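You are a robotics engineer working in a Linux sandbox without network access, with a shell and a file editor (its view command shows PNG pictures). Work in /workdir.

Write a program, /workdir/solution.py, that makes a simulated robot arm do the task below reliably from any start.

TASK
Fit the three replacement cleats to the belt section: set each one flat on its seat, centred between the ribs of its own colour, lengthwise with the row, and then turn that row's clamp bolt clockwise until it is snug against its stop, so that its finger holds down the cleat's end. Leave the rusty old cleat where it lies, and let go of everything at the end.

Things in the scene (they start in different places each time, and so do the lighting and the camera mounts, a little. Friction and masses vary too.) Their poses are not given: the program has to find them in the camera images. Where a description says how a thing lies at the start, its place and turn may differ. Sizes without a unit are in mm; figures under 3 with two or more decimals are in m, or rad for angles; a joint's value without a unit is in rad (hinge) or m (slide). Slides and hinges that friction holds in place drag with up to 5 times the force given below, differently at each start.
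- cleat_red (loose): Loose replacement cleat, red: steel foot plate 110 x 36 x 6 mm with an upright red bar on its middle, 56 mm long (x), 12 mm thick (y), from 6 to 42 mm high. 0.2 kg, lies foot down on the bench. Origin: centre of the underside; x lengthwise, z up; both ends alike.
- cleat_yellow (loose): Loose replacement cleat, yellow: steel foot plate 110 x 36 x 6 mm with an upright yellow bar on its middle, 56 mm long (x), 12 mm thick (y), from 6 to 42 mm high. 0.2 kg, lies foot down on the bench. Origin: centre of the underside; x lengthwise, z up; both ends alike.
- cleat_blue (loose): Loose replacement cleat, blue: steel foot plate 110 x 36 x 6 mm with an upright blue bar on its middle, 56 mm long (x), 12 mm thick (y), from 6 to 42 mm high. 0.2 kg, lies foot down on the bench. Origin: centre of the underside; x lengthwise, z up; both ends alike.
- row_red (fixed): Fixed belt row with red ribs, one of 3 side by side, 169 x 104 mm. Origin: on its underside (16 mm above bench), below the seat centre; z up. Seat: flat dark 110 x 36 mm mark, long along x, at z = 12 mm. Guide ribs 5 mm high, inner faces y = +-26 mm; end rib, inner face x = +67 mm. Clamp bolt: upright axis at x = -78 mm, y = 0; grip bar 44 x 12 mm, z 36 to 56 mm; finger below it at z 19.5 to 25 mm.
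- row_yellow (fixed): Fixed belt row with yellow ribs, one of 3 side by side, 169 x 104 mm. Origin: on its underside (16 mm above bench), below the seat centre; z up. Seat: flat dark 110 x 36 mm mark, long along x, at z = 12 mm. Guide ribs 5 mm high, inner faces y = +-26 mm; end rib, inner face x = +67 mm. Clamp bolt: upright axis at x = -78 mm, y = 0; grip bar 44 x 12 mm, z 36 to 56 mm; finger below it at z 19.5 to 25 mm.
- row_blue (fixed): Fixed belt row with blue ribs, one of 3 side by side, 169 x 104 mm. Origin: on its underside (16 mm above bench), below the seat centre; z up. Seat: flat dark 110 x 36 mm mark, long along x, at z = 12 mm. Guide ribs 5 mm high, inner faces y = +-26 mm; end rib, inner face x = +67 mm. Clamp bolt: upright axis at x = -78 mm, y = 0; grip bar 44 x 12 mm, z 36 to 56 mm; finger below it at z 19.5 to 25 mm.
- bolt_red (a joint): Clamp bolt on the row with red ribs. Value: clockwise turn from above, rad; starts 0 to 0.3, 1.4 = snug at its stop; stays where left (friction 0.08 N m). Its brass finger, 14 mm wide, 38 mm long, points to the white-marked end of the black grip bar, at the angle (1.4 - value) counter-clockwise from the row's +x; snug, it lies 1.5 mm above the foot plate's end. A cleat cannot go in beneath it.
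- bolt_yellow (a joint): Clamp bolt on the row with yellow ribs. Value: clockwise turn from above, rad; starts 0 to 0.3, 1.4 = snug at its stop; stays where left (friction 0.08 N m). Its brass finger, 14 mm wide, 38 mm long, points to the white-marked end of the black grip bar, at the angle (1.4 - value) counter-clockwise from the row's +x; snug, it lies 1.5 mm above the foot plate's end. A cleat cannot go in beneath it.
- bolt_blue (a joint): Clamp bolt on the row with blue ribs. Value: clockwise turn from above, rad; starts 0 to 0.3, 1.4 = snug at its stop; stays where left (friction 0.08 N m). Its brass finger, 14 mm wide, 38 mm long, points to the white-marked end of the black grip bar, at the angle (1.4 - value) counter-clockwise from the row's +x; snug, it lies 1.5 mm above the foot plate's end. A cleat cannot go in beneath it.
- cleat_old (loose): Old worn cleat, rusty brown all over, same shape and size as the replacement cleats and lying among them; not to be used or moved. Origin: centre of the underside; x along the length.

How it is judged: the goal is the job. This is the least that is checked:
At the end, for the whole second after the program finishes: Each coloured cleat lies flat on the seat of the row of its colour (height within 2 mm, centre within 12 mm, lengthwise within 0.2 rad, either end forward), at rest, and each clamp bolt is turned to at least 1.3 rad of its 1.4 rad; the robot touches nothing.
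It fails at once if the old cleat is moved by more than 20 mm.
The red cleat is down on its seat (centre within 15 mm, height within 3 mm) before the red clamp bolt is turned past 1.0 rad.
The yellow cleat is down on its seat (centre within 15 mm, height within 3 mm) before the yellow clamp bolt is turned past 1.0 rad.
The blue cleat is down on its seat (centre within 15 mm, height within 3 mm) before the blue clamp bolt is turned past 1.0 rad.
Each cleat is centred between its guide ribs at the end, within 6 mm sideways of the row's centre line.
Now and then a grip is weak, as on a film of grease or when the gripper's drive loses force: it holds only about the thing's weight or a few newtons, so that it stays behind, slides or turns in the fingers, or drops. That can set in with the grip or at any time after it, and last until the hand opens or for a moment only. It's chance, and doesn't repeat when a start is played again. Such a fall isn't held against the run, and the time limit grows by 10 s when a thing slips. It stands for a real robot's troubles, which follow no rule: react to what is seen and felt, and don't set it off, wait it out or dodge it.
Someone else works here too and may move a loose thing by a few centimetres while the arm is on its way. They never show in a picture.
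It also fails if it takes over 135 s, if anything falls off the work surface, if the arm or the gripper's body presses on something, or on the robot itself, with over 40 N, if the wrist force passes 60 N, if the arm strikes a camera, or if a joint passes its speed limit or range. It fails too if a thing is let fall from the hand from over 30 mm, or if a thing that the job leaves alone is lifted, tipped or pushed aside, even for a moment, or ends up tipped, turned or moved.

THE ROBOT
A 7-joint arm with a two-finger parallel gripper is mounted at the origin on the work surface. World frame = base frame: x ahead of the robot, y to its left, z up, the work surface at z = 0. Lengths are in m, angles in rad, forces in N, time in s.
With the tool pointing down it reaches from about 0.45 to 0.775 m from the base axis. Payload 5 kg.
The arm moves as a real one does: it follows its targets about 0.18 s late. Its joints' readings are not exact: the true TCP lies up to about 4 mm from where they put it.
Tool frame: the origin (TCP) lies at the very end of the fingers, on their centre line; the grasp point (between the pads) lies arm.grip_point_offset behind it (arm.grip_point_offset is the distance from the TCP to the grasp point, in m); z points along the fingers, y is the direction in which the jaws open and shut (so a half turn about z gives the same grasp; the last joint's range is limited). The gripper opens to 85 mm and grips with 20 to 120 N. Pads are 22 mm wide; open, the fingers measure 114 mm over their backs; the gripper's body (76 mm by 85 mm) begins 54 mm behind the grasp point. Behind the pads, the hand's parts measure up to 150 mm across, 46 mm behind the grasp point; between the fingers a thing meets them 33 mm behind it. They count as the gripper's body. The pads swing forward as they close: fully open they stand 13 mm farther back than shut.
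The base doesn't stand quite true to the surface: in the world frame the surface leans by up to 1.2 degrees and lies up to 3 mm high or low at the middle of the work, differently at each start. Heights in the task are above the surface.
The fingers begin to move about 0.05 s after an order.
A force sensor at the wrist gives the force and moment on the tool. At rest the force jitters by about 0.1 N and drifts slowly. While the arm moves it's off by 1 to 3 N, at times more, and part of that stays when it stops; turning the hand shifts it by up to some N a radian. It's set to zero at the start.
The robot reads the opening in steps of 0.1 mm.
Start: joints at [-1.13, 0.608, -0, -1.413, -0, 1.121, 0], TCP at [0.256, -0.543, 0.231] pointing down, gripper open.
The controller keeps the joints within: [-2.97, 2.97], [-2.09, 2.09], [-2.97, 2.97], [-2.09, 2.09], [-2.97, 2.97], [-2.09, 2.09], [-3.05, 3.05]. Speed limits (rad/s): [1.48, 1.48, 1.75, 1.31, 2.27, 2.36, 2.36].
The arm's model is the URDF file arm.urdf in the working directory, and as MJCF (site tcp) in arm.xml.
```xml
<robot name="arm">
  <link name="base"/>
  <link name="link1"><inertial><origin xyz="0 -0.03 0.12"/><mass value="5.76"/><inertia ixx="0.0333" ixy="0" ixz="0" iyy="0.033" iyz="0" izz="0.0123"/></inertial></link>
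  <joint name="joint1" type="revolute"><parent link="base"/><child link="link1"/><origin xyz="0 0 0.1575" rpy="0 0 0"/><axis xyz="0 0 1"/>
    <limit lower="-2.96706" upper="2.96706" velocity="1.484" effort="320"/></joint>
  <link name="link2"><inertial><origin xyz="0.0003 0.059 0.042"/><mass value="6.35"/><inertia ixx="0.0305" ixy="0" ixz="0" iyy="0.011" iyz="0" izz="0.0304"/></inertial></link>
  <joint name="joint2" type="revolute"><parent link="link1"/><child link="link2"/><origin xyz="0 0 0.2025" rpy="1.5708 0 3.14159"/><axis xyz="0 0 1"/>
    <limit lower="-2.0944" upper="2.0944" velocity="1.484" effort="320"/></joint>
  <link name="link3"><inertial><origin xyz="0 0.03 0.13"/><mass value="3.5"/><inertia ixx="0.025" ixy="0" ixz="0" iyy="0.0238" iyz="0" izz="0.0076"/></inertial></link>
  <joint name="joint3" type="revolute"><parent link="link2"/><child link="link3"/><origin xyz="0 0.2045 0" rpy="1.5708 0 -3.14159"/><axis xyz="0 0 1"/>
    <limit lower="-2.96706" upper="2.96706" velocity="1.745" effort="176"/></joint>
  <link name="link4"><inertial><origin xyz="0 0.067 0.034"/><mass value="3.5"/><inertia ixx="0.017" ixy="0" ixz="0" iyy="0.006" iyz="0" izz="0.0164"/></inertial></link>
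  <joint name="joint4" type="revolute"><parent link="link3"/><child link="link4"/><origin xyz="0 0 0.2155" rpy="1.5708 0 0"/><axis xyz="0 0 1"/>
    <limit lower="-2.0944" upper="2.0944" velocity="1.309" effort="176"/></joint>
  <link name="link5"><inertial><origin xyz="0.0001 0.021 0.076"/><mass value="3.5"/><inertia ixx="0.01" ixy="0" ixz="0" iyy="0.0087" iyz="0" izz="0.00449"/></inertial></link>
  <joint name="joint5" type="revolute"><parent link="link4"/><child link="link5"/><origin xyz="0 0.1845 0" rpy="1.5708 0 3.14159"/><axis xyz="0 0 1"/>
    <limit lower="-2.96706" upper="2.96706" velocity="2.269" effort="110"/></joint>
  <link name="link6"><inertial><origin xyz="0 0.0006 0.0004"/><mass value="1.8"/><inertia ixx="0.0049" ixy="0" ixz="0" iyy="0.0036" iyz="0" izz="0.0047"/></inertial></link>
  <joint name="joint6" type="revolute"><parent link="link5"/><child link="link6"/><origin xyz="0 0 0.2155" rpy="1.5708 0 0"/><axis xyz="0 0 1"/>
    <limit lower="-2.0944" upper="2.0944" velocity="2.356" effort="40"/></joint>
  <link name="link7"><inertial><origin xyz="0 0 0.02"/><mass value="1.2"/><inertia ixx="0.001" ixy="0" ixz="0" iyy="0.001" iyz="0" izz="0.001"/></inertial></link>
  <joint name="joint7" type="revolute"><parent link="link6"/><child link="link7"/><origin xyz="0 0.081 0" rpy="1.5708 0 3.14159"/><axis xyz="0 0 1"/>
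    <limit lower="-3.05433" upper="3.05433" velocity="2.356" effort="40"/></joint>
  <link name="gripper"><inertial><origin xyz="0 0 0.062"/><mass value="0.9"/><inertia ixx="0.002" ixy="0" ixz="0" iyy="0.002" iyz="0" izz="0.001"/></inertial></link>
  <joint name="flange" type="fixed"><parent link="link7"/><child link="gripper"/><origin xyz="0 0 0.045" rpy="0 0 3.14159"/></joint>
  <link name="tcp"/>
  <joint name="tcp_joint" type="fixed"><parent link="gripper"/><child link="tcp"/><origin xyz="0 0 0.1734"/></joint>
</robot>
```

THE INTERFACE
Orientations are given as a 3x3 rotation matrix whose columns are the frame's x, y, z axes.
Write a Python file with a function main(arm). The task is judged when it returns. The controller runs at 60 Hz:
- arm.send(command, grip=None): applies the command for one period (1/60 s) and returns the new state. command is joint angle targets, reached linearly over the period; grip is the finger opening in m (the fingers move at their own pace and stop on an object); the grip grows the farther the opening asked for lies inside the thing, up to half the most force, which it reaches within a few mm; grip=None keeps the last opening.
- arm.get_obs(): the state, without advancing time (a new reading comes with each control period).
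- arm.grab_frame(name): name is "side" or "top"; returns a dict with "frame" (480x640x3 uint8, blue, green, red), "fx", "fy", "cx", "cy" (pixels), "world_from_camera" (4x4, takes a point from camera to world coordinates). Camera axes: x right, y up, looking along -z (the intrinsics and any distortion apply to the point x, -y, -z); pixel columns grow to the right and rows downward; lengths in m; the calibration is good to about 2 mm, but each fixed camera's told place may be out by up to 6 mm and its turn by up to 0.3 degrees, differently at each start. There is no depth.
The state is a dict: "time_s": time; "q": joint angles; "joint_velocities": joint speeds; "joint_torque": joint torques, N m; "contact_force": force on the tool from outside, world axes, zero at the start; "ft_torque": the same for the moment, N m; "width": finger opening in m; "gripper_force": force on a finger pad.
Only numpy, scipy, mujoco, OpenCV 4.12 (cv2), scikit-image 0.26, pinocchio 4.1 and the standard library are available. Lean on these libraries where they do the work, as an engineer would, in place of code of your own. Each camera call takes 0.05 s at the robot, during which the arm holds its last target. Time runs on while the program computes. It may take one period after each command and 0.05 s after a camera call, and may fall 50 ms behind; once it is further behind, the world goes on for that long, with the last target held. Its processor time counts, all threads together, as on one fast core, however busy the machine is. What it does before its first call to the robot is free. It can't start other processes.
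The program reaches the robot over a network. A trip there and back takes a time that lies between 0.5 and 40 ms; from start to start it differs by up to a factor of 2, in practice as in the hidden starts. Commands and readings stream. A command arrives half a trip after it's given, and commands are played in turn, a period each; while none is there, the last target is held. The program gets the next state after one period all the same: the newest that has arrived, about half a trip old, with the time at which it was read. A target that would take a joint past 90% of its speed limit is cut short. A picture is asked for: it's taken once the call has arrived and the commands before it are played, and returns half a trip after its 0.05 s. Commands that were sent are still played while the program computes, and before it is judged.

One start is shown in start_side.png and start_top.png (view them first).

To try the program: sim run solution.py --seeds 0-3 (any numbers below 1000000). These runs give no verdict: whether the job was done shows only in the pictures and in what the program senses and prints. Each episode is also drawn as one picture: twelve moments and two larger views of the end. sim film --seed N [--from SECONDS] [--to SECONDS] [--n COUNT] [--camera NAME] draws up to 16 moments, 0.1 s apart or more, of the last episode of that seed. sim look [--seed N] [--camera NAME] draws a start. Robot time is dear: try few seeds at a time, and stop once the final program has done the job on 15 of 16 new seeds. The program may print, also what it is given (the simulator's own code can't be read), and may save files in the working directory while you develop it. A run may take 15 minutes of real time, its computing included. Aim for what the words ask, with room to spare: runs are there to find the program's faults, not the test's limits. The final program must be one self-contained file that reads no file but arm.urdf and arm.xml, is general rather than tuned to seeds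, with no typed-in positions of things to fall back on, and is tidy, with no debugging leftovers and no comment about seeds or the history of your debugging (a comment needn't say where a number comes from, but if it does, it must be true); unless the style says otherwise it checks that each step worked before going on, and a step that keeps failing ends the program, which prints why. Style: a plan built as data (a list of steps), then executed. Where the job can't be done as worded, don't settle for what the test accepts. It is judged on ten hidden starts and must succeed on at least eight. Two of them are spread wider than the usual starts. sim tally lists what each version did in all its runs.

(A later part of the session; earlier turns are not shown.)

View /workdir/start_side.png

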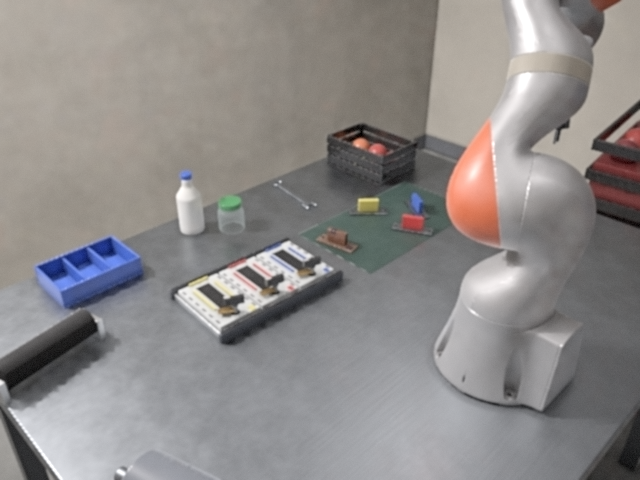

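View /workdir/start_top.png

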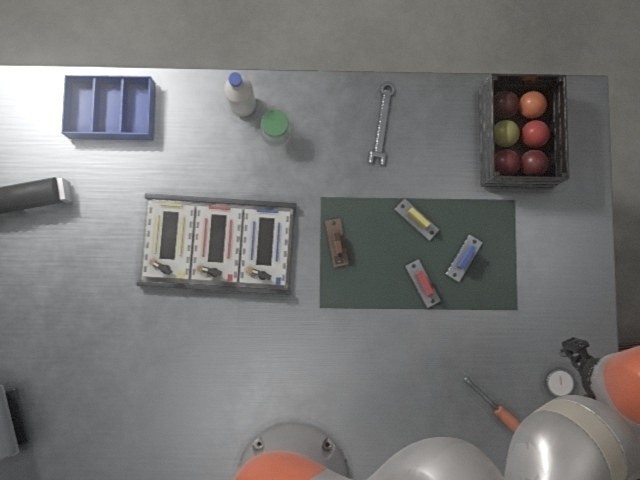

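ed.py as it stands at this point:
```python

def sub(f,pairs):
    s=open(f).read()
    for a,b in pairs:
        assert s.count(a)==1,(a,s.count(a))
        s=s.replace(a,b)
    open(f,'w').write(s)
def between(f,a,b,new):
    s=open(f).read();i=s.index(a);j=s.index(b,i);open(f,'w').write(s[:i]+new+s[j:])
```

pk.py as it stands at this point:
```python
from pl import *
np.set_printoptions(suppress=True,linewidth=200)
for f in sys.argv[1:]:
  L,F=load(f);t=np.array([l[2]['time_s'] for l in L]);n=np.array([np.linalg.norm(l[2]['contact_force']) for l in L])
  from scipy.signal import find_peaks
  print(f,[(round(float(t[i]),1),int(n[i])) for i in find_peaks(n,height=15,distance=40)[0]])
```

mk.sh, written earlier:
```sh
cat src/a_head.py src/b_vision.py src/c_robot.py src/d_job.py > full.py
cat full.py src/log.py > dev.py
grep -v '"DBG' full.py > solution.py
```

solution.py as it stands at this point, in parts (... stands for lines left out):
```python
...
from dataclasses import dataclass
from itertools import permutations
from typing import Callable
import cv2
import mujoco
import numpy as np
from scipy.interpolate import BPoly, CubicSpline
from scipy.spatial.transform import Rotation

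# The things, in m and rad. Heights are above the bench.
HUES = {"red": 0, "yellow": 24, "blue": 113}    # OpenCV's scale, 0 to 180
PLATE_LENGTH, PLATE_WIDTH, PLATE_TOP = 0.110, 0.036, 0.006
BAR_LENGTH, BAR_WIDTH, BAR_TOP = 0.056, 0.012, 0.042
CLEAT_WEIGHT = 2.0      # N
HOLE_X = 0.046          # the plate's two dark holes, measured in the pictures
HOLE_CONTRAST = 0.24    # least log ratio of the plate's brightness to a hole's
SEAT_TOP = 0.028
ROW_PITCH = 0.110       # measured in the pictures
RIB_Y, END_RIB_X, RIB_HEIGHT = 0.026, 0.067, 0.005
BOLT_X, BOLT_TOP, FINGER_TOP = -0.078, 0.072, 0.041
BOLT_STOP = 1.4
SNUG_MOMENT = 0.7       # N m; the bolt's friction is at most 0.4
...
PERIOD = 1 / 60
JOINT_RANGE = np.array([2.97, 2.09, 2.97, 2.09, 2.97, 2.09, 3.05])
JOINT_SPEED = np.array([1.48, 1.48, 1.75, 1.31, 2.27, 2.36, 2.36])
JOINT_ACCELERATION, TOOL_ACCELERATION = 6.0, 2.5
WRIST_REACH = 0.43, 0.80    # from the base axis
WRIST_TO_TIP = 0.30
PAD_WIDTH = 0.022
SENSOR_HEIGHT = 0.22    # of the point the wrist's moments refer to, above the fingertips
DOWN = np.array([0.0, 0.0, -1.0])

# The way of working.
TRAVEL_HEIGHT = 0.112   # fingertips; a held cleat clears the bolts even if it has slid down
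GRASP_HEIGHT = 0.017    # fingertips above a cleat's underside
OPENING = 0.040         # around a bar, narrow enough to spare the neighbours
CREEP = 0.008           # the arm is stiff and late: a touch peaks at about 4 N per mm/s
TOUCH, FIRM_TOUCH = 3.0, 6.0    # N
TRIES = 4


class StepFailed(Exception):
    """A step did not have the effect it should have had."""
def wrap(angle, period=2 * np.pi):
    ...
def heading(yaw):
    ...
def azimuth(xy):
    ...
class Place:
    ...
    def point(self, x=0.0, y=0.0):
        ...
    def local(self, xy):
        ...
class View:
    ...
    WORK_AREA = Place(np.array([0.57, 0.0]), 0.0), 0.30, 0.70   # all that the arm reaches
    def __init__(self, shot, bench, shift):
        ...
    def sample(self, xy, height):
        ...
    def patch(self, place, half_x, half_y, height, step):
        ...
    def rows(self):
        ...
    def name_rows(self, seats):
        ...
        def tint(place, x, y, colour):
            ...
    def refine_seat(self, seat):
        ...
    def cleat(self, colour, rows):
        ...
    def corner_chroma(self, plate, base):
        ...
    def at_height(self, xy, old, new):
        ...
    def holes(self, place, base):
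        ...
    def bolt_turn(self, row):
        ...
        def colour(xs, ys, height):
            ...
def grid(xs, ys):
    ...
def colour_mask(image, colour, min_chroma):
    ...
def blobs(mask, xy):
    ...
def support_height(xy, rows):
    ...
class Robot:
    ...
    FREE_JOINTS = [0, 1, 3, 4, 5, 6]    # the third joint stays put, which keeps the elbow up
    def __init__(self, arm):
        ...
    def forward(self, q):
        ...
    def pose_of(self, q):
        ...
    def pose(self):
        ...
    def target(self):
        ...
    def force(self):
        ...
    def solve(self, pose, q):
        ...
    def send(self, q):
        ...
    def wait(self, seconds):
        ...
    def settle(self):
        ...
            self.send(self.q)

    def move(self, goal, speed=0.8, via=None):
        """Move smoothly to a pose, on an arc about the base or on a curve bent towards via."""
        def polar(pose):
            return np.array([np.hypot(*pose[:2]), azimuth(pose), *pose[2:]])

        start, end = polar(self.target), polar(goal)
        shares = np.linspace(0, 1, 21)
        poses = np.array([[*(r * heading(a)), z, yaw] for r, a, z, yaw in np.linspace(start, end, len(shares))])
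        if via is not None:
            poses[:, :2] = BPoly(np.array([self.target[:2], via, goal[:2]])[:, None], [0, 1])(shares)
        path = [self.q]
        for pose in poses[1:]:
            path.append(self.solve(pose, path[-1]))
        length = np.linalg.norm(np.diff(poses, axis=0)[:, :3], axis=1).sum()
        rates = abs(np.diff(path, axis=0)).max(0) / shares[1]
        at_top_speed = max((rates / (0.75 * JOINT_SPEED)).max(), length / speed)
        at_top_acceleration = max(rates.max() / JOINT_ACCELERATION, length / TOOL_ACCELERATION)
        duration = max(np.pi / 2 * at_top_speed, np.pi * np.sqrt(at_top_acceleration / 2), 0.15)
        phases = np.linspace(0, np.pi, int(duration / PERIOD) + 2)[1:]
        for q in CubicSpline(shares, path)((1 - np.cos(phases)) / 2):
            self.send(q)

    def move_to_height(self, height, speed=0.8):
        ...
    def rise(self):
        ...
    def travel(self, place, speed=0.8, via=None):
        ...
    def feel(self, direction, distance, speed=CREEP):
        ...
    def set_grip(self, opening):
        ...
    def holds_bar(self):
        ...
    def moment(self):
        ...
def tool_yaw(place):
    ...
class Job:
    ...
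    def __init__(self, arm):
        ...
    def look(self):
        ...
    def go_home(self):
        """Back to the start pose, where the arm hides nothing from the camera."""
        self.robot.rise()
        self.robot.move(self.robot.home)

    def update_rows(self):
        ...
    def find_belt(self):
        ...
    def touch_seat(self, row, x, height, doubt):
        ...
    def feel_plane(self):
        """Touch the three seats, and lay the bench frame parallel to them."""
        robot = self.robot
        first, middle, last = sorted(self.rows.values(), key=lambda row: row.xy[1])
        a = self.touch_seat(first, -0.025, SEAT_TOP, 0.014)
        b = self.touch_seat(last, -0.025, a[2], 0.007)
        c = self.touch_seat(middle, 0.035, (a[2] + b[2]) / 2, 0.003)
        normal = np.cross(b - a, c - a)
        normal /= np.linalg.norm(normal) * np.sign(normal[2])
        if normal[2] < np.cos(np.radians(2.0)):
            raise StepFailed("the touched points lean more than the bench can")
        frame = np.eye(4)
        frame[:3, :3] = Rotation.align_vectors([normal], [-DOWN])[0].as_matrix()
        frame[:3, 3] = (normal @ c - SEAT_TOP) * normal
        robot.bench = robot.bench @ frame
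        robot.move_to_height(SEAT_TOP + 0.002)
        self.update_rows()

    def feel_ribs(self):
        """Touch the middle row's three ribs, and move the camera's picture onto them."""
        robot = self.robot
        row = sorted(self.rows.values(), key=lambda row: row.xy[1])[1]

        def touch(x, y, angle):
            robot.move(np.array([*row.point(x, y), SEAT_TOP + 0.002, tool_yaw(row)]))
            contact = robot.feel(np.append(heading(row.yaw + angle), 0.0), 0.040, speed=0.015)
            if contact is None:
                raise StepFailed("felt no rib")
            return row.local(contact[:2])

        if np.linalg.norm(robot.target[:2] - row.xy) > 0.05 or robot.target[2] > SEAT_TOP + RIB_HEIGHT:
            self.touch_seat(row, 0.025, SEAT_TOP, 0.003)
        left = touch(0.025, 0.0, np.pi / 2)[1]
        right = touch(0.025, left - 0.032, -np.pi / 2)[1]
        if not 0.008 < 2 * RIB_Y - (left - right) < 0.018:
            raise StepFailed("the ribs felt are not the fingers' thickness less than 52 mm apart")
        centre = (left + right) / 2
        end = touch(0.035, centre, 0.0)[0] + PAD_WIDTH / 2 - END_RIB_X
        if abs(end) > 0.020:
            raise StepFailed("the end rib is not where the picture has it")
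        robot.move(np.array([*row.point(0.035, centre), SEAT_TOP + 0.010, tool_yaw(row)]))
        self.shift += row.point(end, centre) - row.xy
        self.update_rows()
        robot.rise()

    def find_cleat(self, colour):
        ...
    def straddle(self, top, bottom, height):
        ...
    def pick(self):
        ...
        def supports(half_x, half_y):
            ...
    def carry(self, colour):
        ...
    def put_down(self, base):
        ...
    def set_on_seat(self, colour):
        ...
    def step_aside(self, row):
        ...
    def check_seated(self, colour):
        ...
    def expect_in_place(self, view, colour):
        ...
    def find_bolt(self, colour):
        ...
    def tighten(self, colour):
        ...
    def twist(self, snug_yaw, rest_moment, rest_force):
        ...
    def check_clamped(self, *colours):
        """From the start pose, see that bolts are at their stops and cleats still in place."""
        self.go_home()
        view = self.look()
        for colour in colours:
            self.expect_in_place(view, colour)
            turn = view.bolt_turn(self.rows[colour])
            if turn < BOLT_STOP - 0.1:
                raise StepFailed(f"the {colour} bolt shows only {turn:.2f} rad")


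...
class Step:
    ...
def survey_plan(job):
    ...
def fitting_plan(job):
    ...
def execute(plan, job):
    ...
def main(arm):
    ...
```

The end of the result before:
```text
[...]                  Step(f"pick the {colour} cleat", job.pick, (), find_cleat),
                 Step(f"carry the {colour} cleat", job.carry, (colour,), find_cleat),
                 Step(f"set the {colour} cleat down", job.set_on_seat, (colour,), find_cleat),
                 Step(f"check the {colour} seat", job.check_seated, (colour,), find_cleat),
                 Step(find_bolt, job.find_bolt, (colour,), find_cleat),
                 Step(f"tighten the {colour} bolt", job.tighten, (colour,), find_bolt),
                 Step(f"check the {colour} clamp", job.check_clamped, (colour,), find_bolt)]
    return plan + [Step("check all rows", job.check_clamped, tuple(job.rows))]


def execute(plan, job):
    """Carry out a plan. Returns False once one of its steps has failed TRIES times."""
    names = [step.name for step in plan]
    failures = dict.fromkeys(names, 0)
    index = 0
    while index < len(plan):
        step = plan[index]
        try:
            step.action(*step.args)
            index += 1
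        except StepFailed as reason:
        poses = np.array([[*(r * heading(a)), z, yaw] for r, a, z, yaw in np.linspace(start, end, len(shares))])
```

```bash
cd /workdir; python3 - <<'E'
from ed import *
sub('src/a_head.py',[("BAR_LENGTH, BAR_WIDTH, BAR_TOP = 0.056, 0.012, 0.042","BAR_WIDTH, BAR_TOP = 0.012, 0.042"),("a touch peaks at about 4 N per mm/s","a touch peaks at 3 to 5 N per mm/s")])
sub('src/c_robot.py',[("""        start, end = polar(self.target), polar(goal)
        shares = np.linspace(0, 1, 21)
        poses = np.array([[*(r * heading(a)), z, yaw] for r, a, z, yaw in np.linspace(start, end, len(shares))])
""","""        shares = np.linspace(0, 1, 21)
        arc = np.linspace(polar(self.target), polar(goal), len(shares))
        poses = np.array([[*(r * heading(a)), z, yaw] for r, a, z, yaw in arc])
""")])
sub('src/d_job.py',[("SEAT_TOP, 0.014)","SEAT_TOP, 0.016)"),("where the arm hides nothing from the camera","out of the camera's way"),
("""shows only {turn:.2f} rad")
""","""shows only {turn:.2f} rad")
            print(f"{colour} cleat clamped: bolt seen at {turn:.2f} rad")
"""),
("""        if np.linalg.norm(robot.target[:2] - row.xy) > 0.05 or robot.target[2] > SEAT_TOP + RIB_HEIGHT:
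""","""        if robot.target[2] > SEAT_TOP + RIB_HEIGHT:     # on a second try
"""),
("""        left = touch(0.025, 0.0, np.pi / 2)[1]
        right = touch(0.025, left - 0.032, -np.pi / 2)[1]
        if not 0.008 < 2 * RIB_Y - (left - right) < 0.018:
            raise StepFailed("the ribs felt are not the fingers' thickness less than 52 mm apart")
""","""        left = touch(0.025, 0.0, np.pi / 2)[1]
        right = touch(0.025, left - 0.032, -np.pi / 2)[1]
        fingers_thickness = 2 * RIB_Y - (left - right)
        if not 0.008 < fingers_thickness < 0.018:
            raise StepFailed("the gap felt is not the one between the guide ribs")
""")])
E
sh mk.sh; grep -c DBG solution.py; tail -22 solution.py; sim run solution.py --seeds 100-107 | tee f1.txt | grep -v printed
```

```text
0
    failures = dict.fromkeys(names, 0)
    index = 0
    while index < len(plan):
        step = plan[index]
        try:
            step.action(*step.args)
            index += 1
        except StepFailed as reason:
            print(f"{job.robot.state['time_s']:.1f} s, '{step.name}' failed: {reason}")
            failures[step.name] += 1
            if failures[step.name] == TRIES:
                print(f"Giving up: '{step.name}' failed {TRIES} times.")
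                return False
            job.robot.rise()
            index = names.index(step.retry_from or step.name)
    return True


def main(arm):
    job = Job(arm)
    if execute(survey_plan(job), job) and execute(fitting_plan(job), job):
        print("All three cleats are seated and clamped.")
seed 100: ran (94.26 s)
  peaks (forces smoothed over 0.04 s; joint_speed as a share of its limit): {'wrist_N': 22.97, 'joint_speed': 0.73}
    blue cleat seated: +3.0 mm along, -0.8 mm across, +0.004 rad
    blue cleat clamped: bolt seen at 1.37 rad
    red cleat seated: +0.3 mm along, -0.4 mm across, +0.009 rad
    red cleat clamped: bolt seen at 1.37 rad
    yellow cleat seated: +1.2 mm along, +0.1 mm across, +0.004 rad
    yellow cleat clamped: bolt seen at 1.39 rad
    blue cleat clamped: bolt seen at 1.37 rad
    red cleat clamped: bolt seen at 1.37 rad
    yellow cleat clamped: bolt seen at 1.39 rad
    All three cleats are seated and clamped.
seed 101: ran (96.96 s)
  peaks (forces smoothed over 0.04 s; joint_speed as a share of its limit): {'wrist_N': 23.29, 'joint_speed': 0.74}
    red cleat seated: +2.0 mm along, -0.3 mm across, +0.002 rad
    red cleat clamped: bolt seen at 1.35 rad
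    yellow cleat seated: +1.3 mm along, -0.1 mm across, +0.001 rad
    yellow cleat clamped: bolt seen at 1.36 rad
    blue cleat seated: +1.9 mm along, +0.1 mm across, +0.004 rad
    blue cleat clamped: bolt seen at 1.37 rad
    red cleat clamped: bolt seen at 1.35 rad
    yellow cleat clamped: bolt seen at 1.36 rad
    blue cleat clamped: bolt seen at 1.37 rad
    All three cleats are seated and clamped.
seed 102: ran (96.41 s)
  peaks (forces smoothed over 0.04 s; joint_speed as a share of its limit): {'wrist_N': 20.47, 'joint_speed': 0.74}; upsets: ['cleat_red was moved 26 mm at 1.0 s']
    yellow cleat seated: +0.0 mm along, +0.2 mm across, +0.003 rad
    yellow cleat clamped: bolt seen at 1.37 rad
    red cleat seated: +1.5 mm along, +0.1 mm across, +0.003 rad
    red cleat clamped: bolt seen at 1.37 rad
    blue cleat seated: +0.5 mm along, -0.2 mm across, +0.002 rad
    blue cleat clamped: bolt seen at 1.36 rad
    yellow cleat clamped: bolt seen at 1.37 rad
    red cleat clamped: bolt seen at 1.36 rad
    blue cleat clamped: bolt seen at 1.36 rad
    All three cleats are seated and clamped.
seed 103: ran (94.35 s)
  peaks (forces smoothed over 0.04 s; joint_speed as a share of its limit): {'wrist_N': 35.03, 'joint_speed': 0.74}; upsets: ['cleat_red was moved 18 mm at 1.0 s']
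    blue cleat seated: +1.5 mm along, -1.3 mm across, -0.003 rad
    blue cleat clamped: bolt seen at 1.35 rad
    yellow cleat seated: +1.2 mm along, -1.1 mm across, +0.005 rad
    yellow cleat clamped: bolt seen at 1.37 rad
    red cleat seated: -0.4 mm along, -0.8 mm across, -0.000 rad
    red cleat clamped: bolt seen at 1.37 rad
    red cleat clamped: bolt seen at 1.37 rad
    yellow cleat clamped: bolt seen at 1.37 rad
    blue cleat clamped: bolt seen at 1.35 rad
    All three cleats are seated and clamped.
seed 104: ran (96.74 s)
  peaks (forces smoothed over 0.04 s; joint_speed as a share of its limit): {'wrist_N': 23.5, 'joint_speed': 0.74}
    yellow cleat seated: +2.6 mm along, -0.5 mm across, +0.003 rad
    yellow cleat clamped: bolt seen at 1.35 rad
    red cleat seated: +0.9 mm along, -0.4 mm across, +0.006 rad
    red cleat clamped: bolt seen at 1.35 rad
    blue cleat seated: +1.1 mm along, +0.1 mm across, +0.002 rad
    blue cleat clamped: bolt seen at 1.37 rad
    yellow cleat clamped: bolt seen at 1.35 rad
    red cleat clamped: bolt seen at 1.35 rad
    blue cleat clamped: bolt seen at 1.37 rad
    All three cleats are seated and clamped.
seed 105: ran (110.02 s)
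  peaks (forces smoothed over 0.04 s; joint_speed as a share of its limit): {'wrist_N': 42.93, 'joint_speed': 0.74}; upsets: ['cleat_red was moved 29 mm at 1.1 s']
    red cleat seated: +4.2 mm along, -0.2 mm across, -0.003 rad
    red cleat clamped: bolt seen at 1.35 rad
    53.1 s, 'pick the blue cleat' failed: the grip is weak
    blue cleat seated: +3.5 mm along, -0.1 mm across, -0.005 rad
    blue cleat clamped: bolt seen at 1.35 rad
    yellow cleat seated: +1.1 mm along, +0.1 mm across, -0.004 rad
    yellow cleat clamped: bolt seen at 1.37 rad
    red cleat clamped: bolt seen at 1.35 rad
    blue cleat clamped: bolt seen at 1.35 rad
    yellow cleat clamped: bolt seen at 1.37 rad
    All three cleats are seated and clamped.
seed 106: ran (95.11 s)
  peaks (forces smoothed over 0.04 s; joint_speed as a share of its limit): {'wrist_N': 19.6, 'joint_speed': 0.74}
    yellow cleat seated: +4.8 mm along, -0.6 mm across, -0.003 rad
    yellow cleat clamped: bolt seen at 1.37 rad
    red cleat seated: +0.6 mm along, -0.4 mm across, -0.001 rad
    red cleat clamped: bolt seen at 1.37 rad
    blue cleat seated: +2.2 mm along, +0.1 mm across, +0.000 rad
    blue cleat clamped: bolt seen at 1.39 rad
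    yellow cleat clamped: bolt seen at 1.37 rad
    red cleat clamped: bolt seen at 1.37 rad
    blue cleat clamped: bolt seen at 1.39 rad
    All three cleats are seated and clamped.
seed 107: ran (98.77 s)
  peaks (forces smoothed over 0.04 s; joint_speed as a share of its limit): {'wrist_N': 28.63, 'joint_speed': 0.74}
    blue cleat seated: +2.0 mm along, -0.9 mm across, -0.001 rad
    blue cleat clamped: bolt seen at 1.36 rad
    yellow cleat seated: +1.9 mm along, +0.1 mm across, +0.005 rad
    yellow cleat clamped: bolt seen at 1.37 rad
    red cleat seated: +1.7 mm along, +0.9 mm across, -0.001 rad
    red cleat clamped: bolt seen at 1.38 rad
    red cleat clamped: bolt seen at 1.38 rad
    yellow cleat clamped: bolt seen at 1.37 rad
    blue cleat clamped: bolt seen at 1.36 rad
    All three cleats are seated and clamped.
seed 100 drawn, picture: /workdir/pics/film_33_100.png
seed 101 drawn, picture: /workdir/pics/film_33_101.png
seed 102 drawn, picture: /workdir/pics/film_33_102.png
seed 103 drawn, picture: /workdir/pics/film_33_103.png
seed 104 drawn, picture: /workdir/pics/film_33_104.png
seed 105 drawn, picture: /workdir/pics/film_33_105.png
seed 106 drawn, picture: /workdir/pics/film_33_106.png
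seed 107 drawn, picture: /workdir/pics/film_33_107.png
8 run
```

```bash
cd /workdir; cp pics/film_33_105.png z.png; sim run dev.py --seeds 105 > r.txt; grep -E "peaks|failed|DBG [0-9.]+ |contact" r.txt | tr '\n' ';'; python3 pk.py $(grep -o 'logs/.*pkl' r.txt)
```

View /workdir/pics/film_33_105.png

```text
  peaks (forces smoothed over 0.04 s; joint_speed as a share of its limit): {'wrist_N': 30.03, 'joint_speed': 0.74}; upsets: ['cleat_red was moved 29 mm at 1.1 s'];    DBG 0.0 find the belt;    DBG 12.3 feel the seats' plane;    DBG 17.9 feel the ribs;    DBG 18.3 find the red cleat;    DBG 23.5 pick the red cleat;    DBG 26.6 carry the red cleat;    DBG contact 0.2;    DBG 32.3 set the red cleat down;    DBG 33.9 check the red seat;    DBG 34.1 find the red bolt;    DBG 41.0 tighten the red bolt;    DBG 44.3 check the red clamp;    DBG 44.5 find the blue cleat;    DBG 49.6 pick the blue cleat;    DBG 53.8 carry the blue cleat;    DBG contact 0.2;    DBG 59.4 set the blue cleat down;    DBG 61.1 check the blue seat;    DBG 61.3 find the blue bolt;    DBG 68.2 tighten the blue bolt;    DBG 71.3 check the blue clamp;    DBG 71.5 find the yellow cleat;    DBG 77.0 pick the yellow cleat;    DBG 78.2 carry the yellow cleat;    DBG contact 0.2;    DBG 83.8 set the yellow cleat down;    DBG 85.5 check the yellow seat;    DBG 85.6 find the yellow bolt;    DBG 92.6 tighten the yellow bolt;    DBG 95.5 check the yellow clamp;    DBG 95.8 check all rows;logs/220381570.pkl [(5.5, 33), (9.0, 23), (11.7, 24), (15.4, 15), (17.2, 15), (31.8, 24), (37.9, 35), (38.6, 15), (58.9, 30), (65.1, 18), (83.3, 37), (89.4, 17)]
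```

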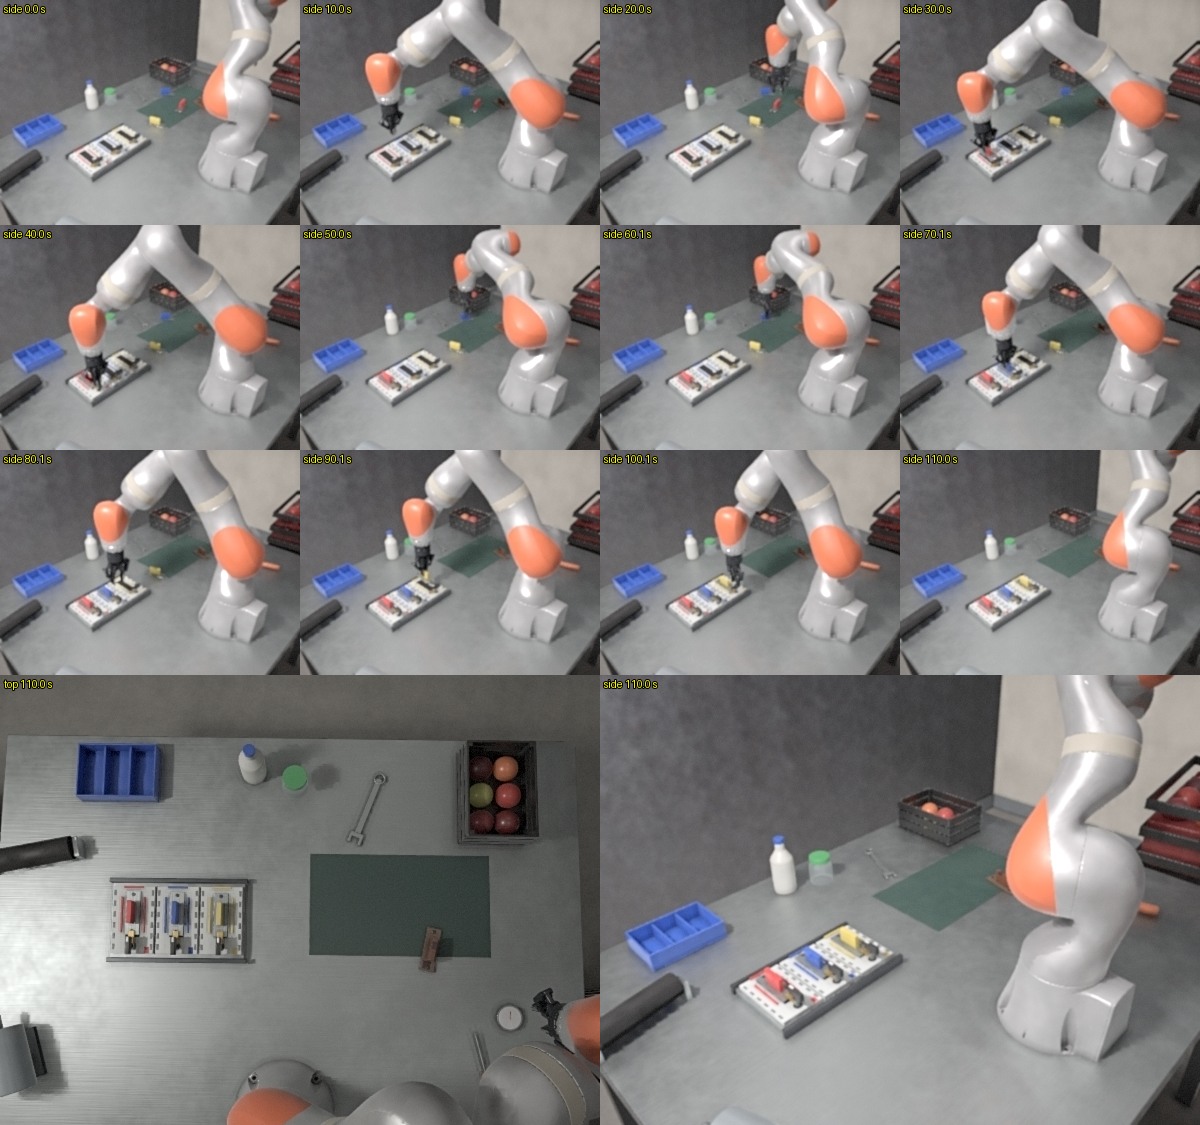

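```bash
cd /workdir; sim run solution.py --seeds 108-115 | tee f2.txt | grep -vE "printed|clamped: |drawn"; cat f1.txt f2.txt | grep -o "seen at [0-9.]*" | sort | uniq -c; sim tally solution.py; python3 -c "
import cv2,glob,numpy as np
I=[cv2.resize(cv2.imread(glob.glob('pics/film_*_%d.png'%s)[0])[795:1005,60:540],None,fx=1,fy=1) for s in range(100,116)]
cv2.imwrite('z.png',np.vstack([np.hstack(I[i:i+4]) for i in range(0,16,4)]))"; ls pics | grep 105
```

View /workdir/z.png

```text
seed 108: ran (94.8 s)
  peaks (forces smoothed over 0.04 s; joint_speed as a share of its limit): {'wrist_N': 29.81, 'joint_speed': 0.73}; upsets: ['cleat_red was moved 27 mm at 0.8 s']
    blue cleat seated: +1.6 mm along, -0.4 mm across, -0.002 rad
    yellow cleat seated: -0.8 mm along, -0.2 mm across, +0.002 rad
    red cleat seated: +1.6 mm along, +0.0 mm across, +0.000 rad
    All three cleats are seated and clamped.
seed 109: ran (97.88 s)
  peaks (forces smoothed over 0.04 s; joint_speed as a share of its limit): {'wrist_N': 21.76, 'joint_speed': 0.73}
    blue cleat seated: +1.9 mm along, -0.4 mm across, +0.000 rad
    yellow cleat seated: +0.1 mm along, -0.2 mm across, +0.002 rad
    red cleat seated: +1.2 mm along, +0.0 mm across, +0.003 rad
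    All three cleats are seated and clamped.
seed 110: ran (97.82 s)
  peaks (forces smoothed over 0.04 s; joint_speed as a share of its limit): {'wrist_N': 29.82, 'joint_speed': 0.74}
    yellow cleat seated: +0.9 mm along, -0.4 mm across, +0.002 rad
    red cleat seated: -1.0 mm along, +0.1 mm across, -0.000 rad
    blue cleat seated: +0.9 mm along, +0.1 mm across, -0.000 rad
    All three cleats are seated and clamped.
seed 111: ran (93.94 s)
  peaks (forces smoothed over 0.04 s; joint_speed as a share of its limit): {'wrist_N': 20.95, 'joint_speed': 0.73}
    red cleat seated: +4.1 mm along, -0.3 mm across, -0.002 rad
    yellow cleat seated: +0.1 mm along, +0.1 mm across, -0.006 rad
    blue cleat seated: +1.6 mm along, +0.2 mm across, -0.005 rad
    All three cleats are seated and clamped.
seed 112: ran (97.82 s)
  peaks (forces smoothed over 0.04 s; joint_speed as a share of its limit): {'wrist_N': 28.4, 'joint_speed': 0.74}
    yellow cleat seated: +1.1 mm along, +0.2 mm across, +0.003 rad
    red cleat seated: +1.8 mm along, -0.2 mm across, +0.000 rad
    blue cleat seated: +1.1 mm along, -0.3 mm across, +0.002 rad
    All three cleats are seated and clamped.
seed 113: ran (102.5 s)
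  peaks (forces smoothed over 0.04 s; joint_speed as a share of its limit): {'wrist_N': 45.59, 'joint_speed': 0.73}
    red cleat seated: +1.5 mm along, -0.5 mm across, +0.002 rad
    blue cleat seated: +2.7 mm along, +0.0 mm across, -0.003 rad
    75.3 s, 'pick the yellow cleat' failed: the grip is weak
    yellow cleat seated: +1.5 mm along, +0.1 mm across, -0.003 rad
    All three cleats are seated and clamped.
seed 114: ran (97.82 s)
  peaks (forces smoothed over 0.04 s; joint_speed as a share of its limit): {'wrist_N': 18.86, 'joint_speed': 0.73}
    blue cleat seated: +1.6 mm along, -0.5 mm across, +0.000 rad
    red cleat seated: +1.7 mm along, -0.5 mm across, -0.002 rad
    yellow cleat seated: -0.1 mm along, +0.2 mm across, +0.003 rad
    All three cleats are seated and clamped.
seed 115: ran (97.35 s)
  peaks (forces smoothed over 0.04 s; joint_speed as a share of its limit): {'wrist_N': 15.83, 'joint_speed': 0.74}
    red cleat seated: +3.2 mm along, -0.5 mm across, +0.002 rad
    yellow cleat seated: +0.5 mm along, -0.1 mm across, +0.003 rad
    blue cleat seated: +2.2 mm along, -0.0 mm across, +0.002 rad
    All three cleats are seated and clamped.
8 run
      1 seen at 1.32
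      1 seen at 1.34
     24 seen at 1.35
     24 seen at 1.36
     40 seen at 1.37
      2 seen at 1.38
      4 seen at 1.39
version 1, cap.py: 2 runs, on seeds 0-1; peak wrist force 0 N, highest fall 0 mm, largest shift of a thing to be left alone 0 mm
version 2, cap.py: 10 runs, on seeds 2-11; peak wrist force 0 N, highest fall 0 mm, largest shift of a thing to be left alone 0 mm
version 3, exp.py: 1 runs, on seeds 0; peak wrist force 42 N, highest fall 0 mm, largest shift of a thing to be left alone 0 mm
version 4, dev.py: 2 runs, on seeds 0-1; peak wrist force 45 N, highest fall 0 mm, largest shift of a thing to be left alone 0 mm
version 5, dev.py: 6 runs, on seeds 2-7; peak wrist force 34 N, highest fall 0 mm, largest shift of a thing to be left alone 0 mm
version 6, inj1.py: 1 runs, on seeds 3; peak wrist force 29 N, highest fall 0 mm, largest shift of a thing to be left alone 0 mm
version 7, inj2.py: 3 runs, on seeds 4-6; peak wrist force 38 N, highest fall 64 mm, largest shift of a thing to be left alone 0 mm
version 8, solution.py as it stands: 16 runs, on seeds 100-115; peak wrist force 46 N, highest fall 0 mm, largest shift of a thing to be left alone 0 mm
version 9, dev.py: 1 runs, on seeds 105; peak wrist force 30 N, highest fall 0 mm, largest shift of a thing to be left alone 0 mm
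film_33_105.png
film_34_105.png
```

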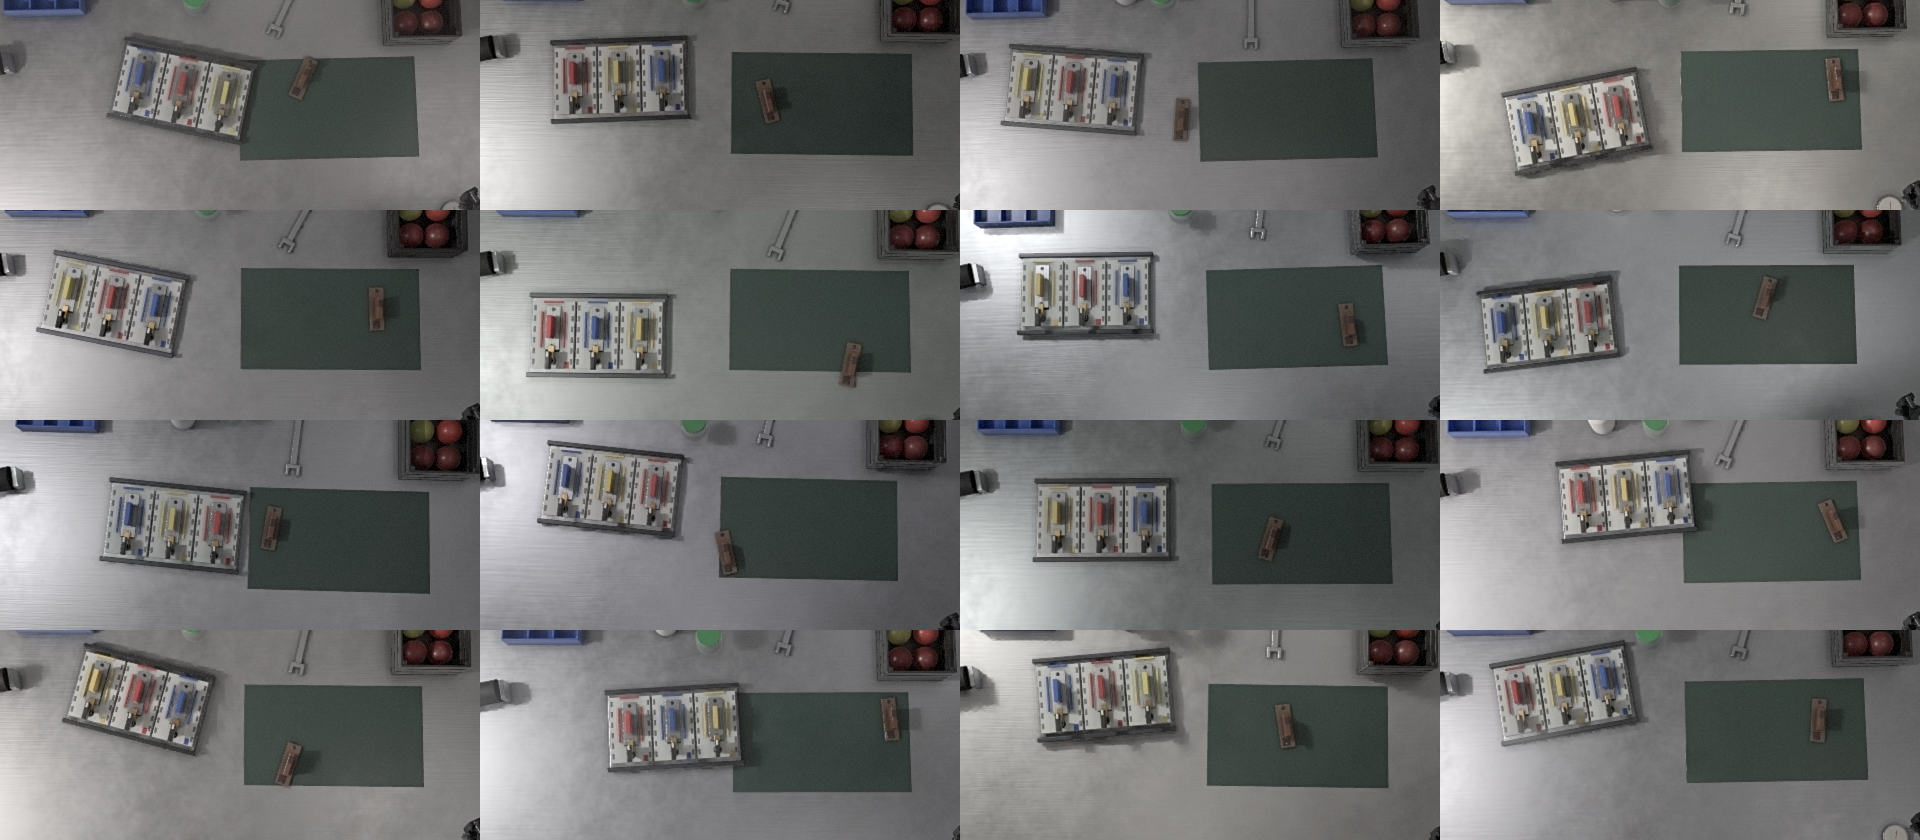

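```bash
cd /workdir; mkdir -p scratch; for f in *; do case $f in solution.py|arm.urdf|arm.xml|start_*.png|pics|scratch) ;; *) mv $f scratch/;; esac; done; ls; grep -niE "dbg|seed|open\(" solution.py; sim tally solution.py | grep "as it stands"
```

```text
arm.urdf
arm.xml
pics
scratch
solution.py
start_side.png
start_top.png
version 8, solution.py as it stands: 16 runs, on seeds 100-115; peak wrist force 46 N, highest fall 0 mm, largest shift of a thing to be left alone 0 mm
```

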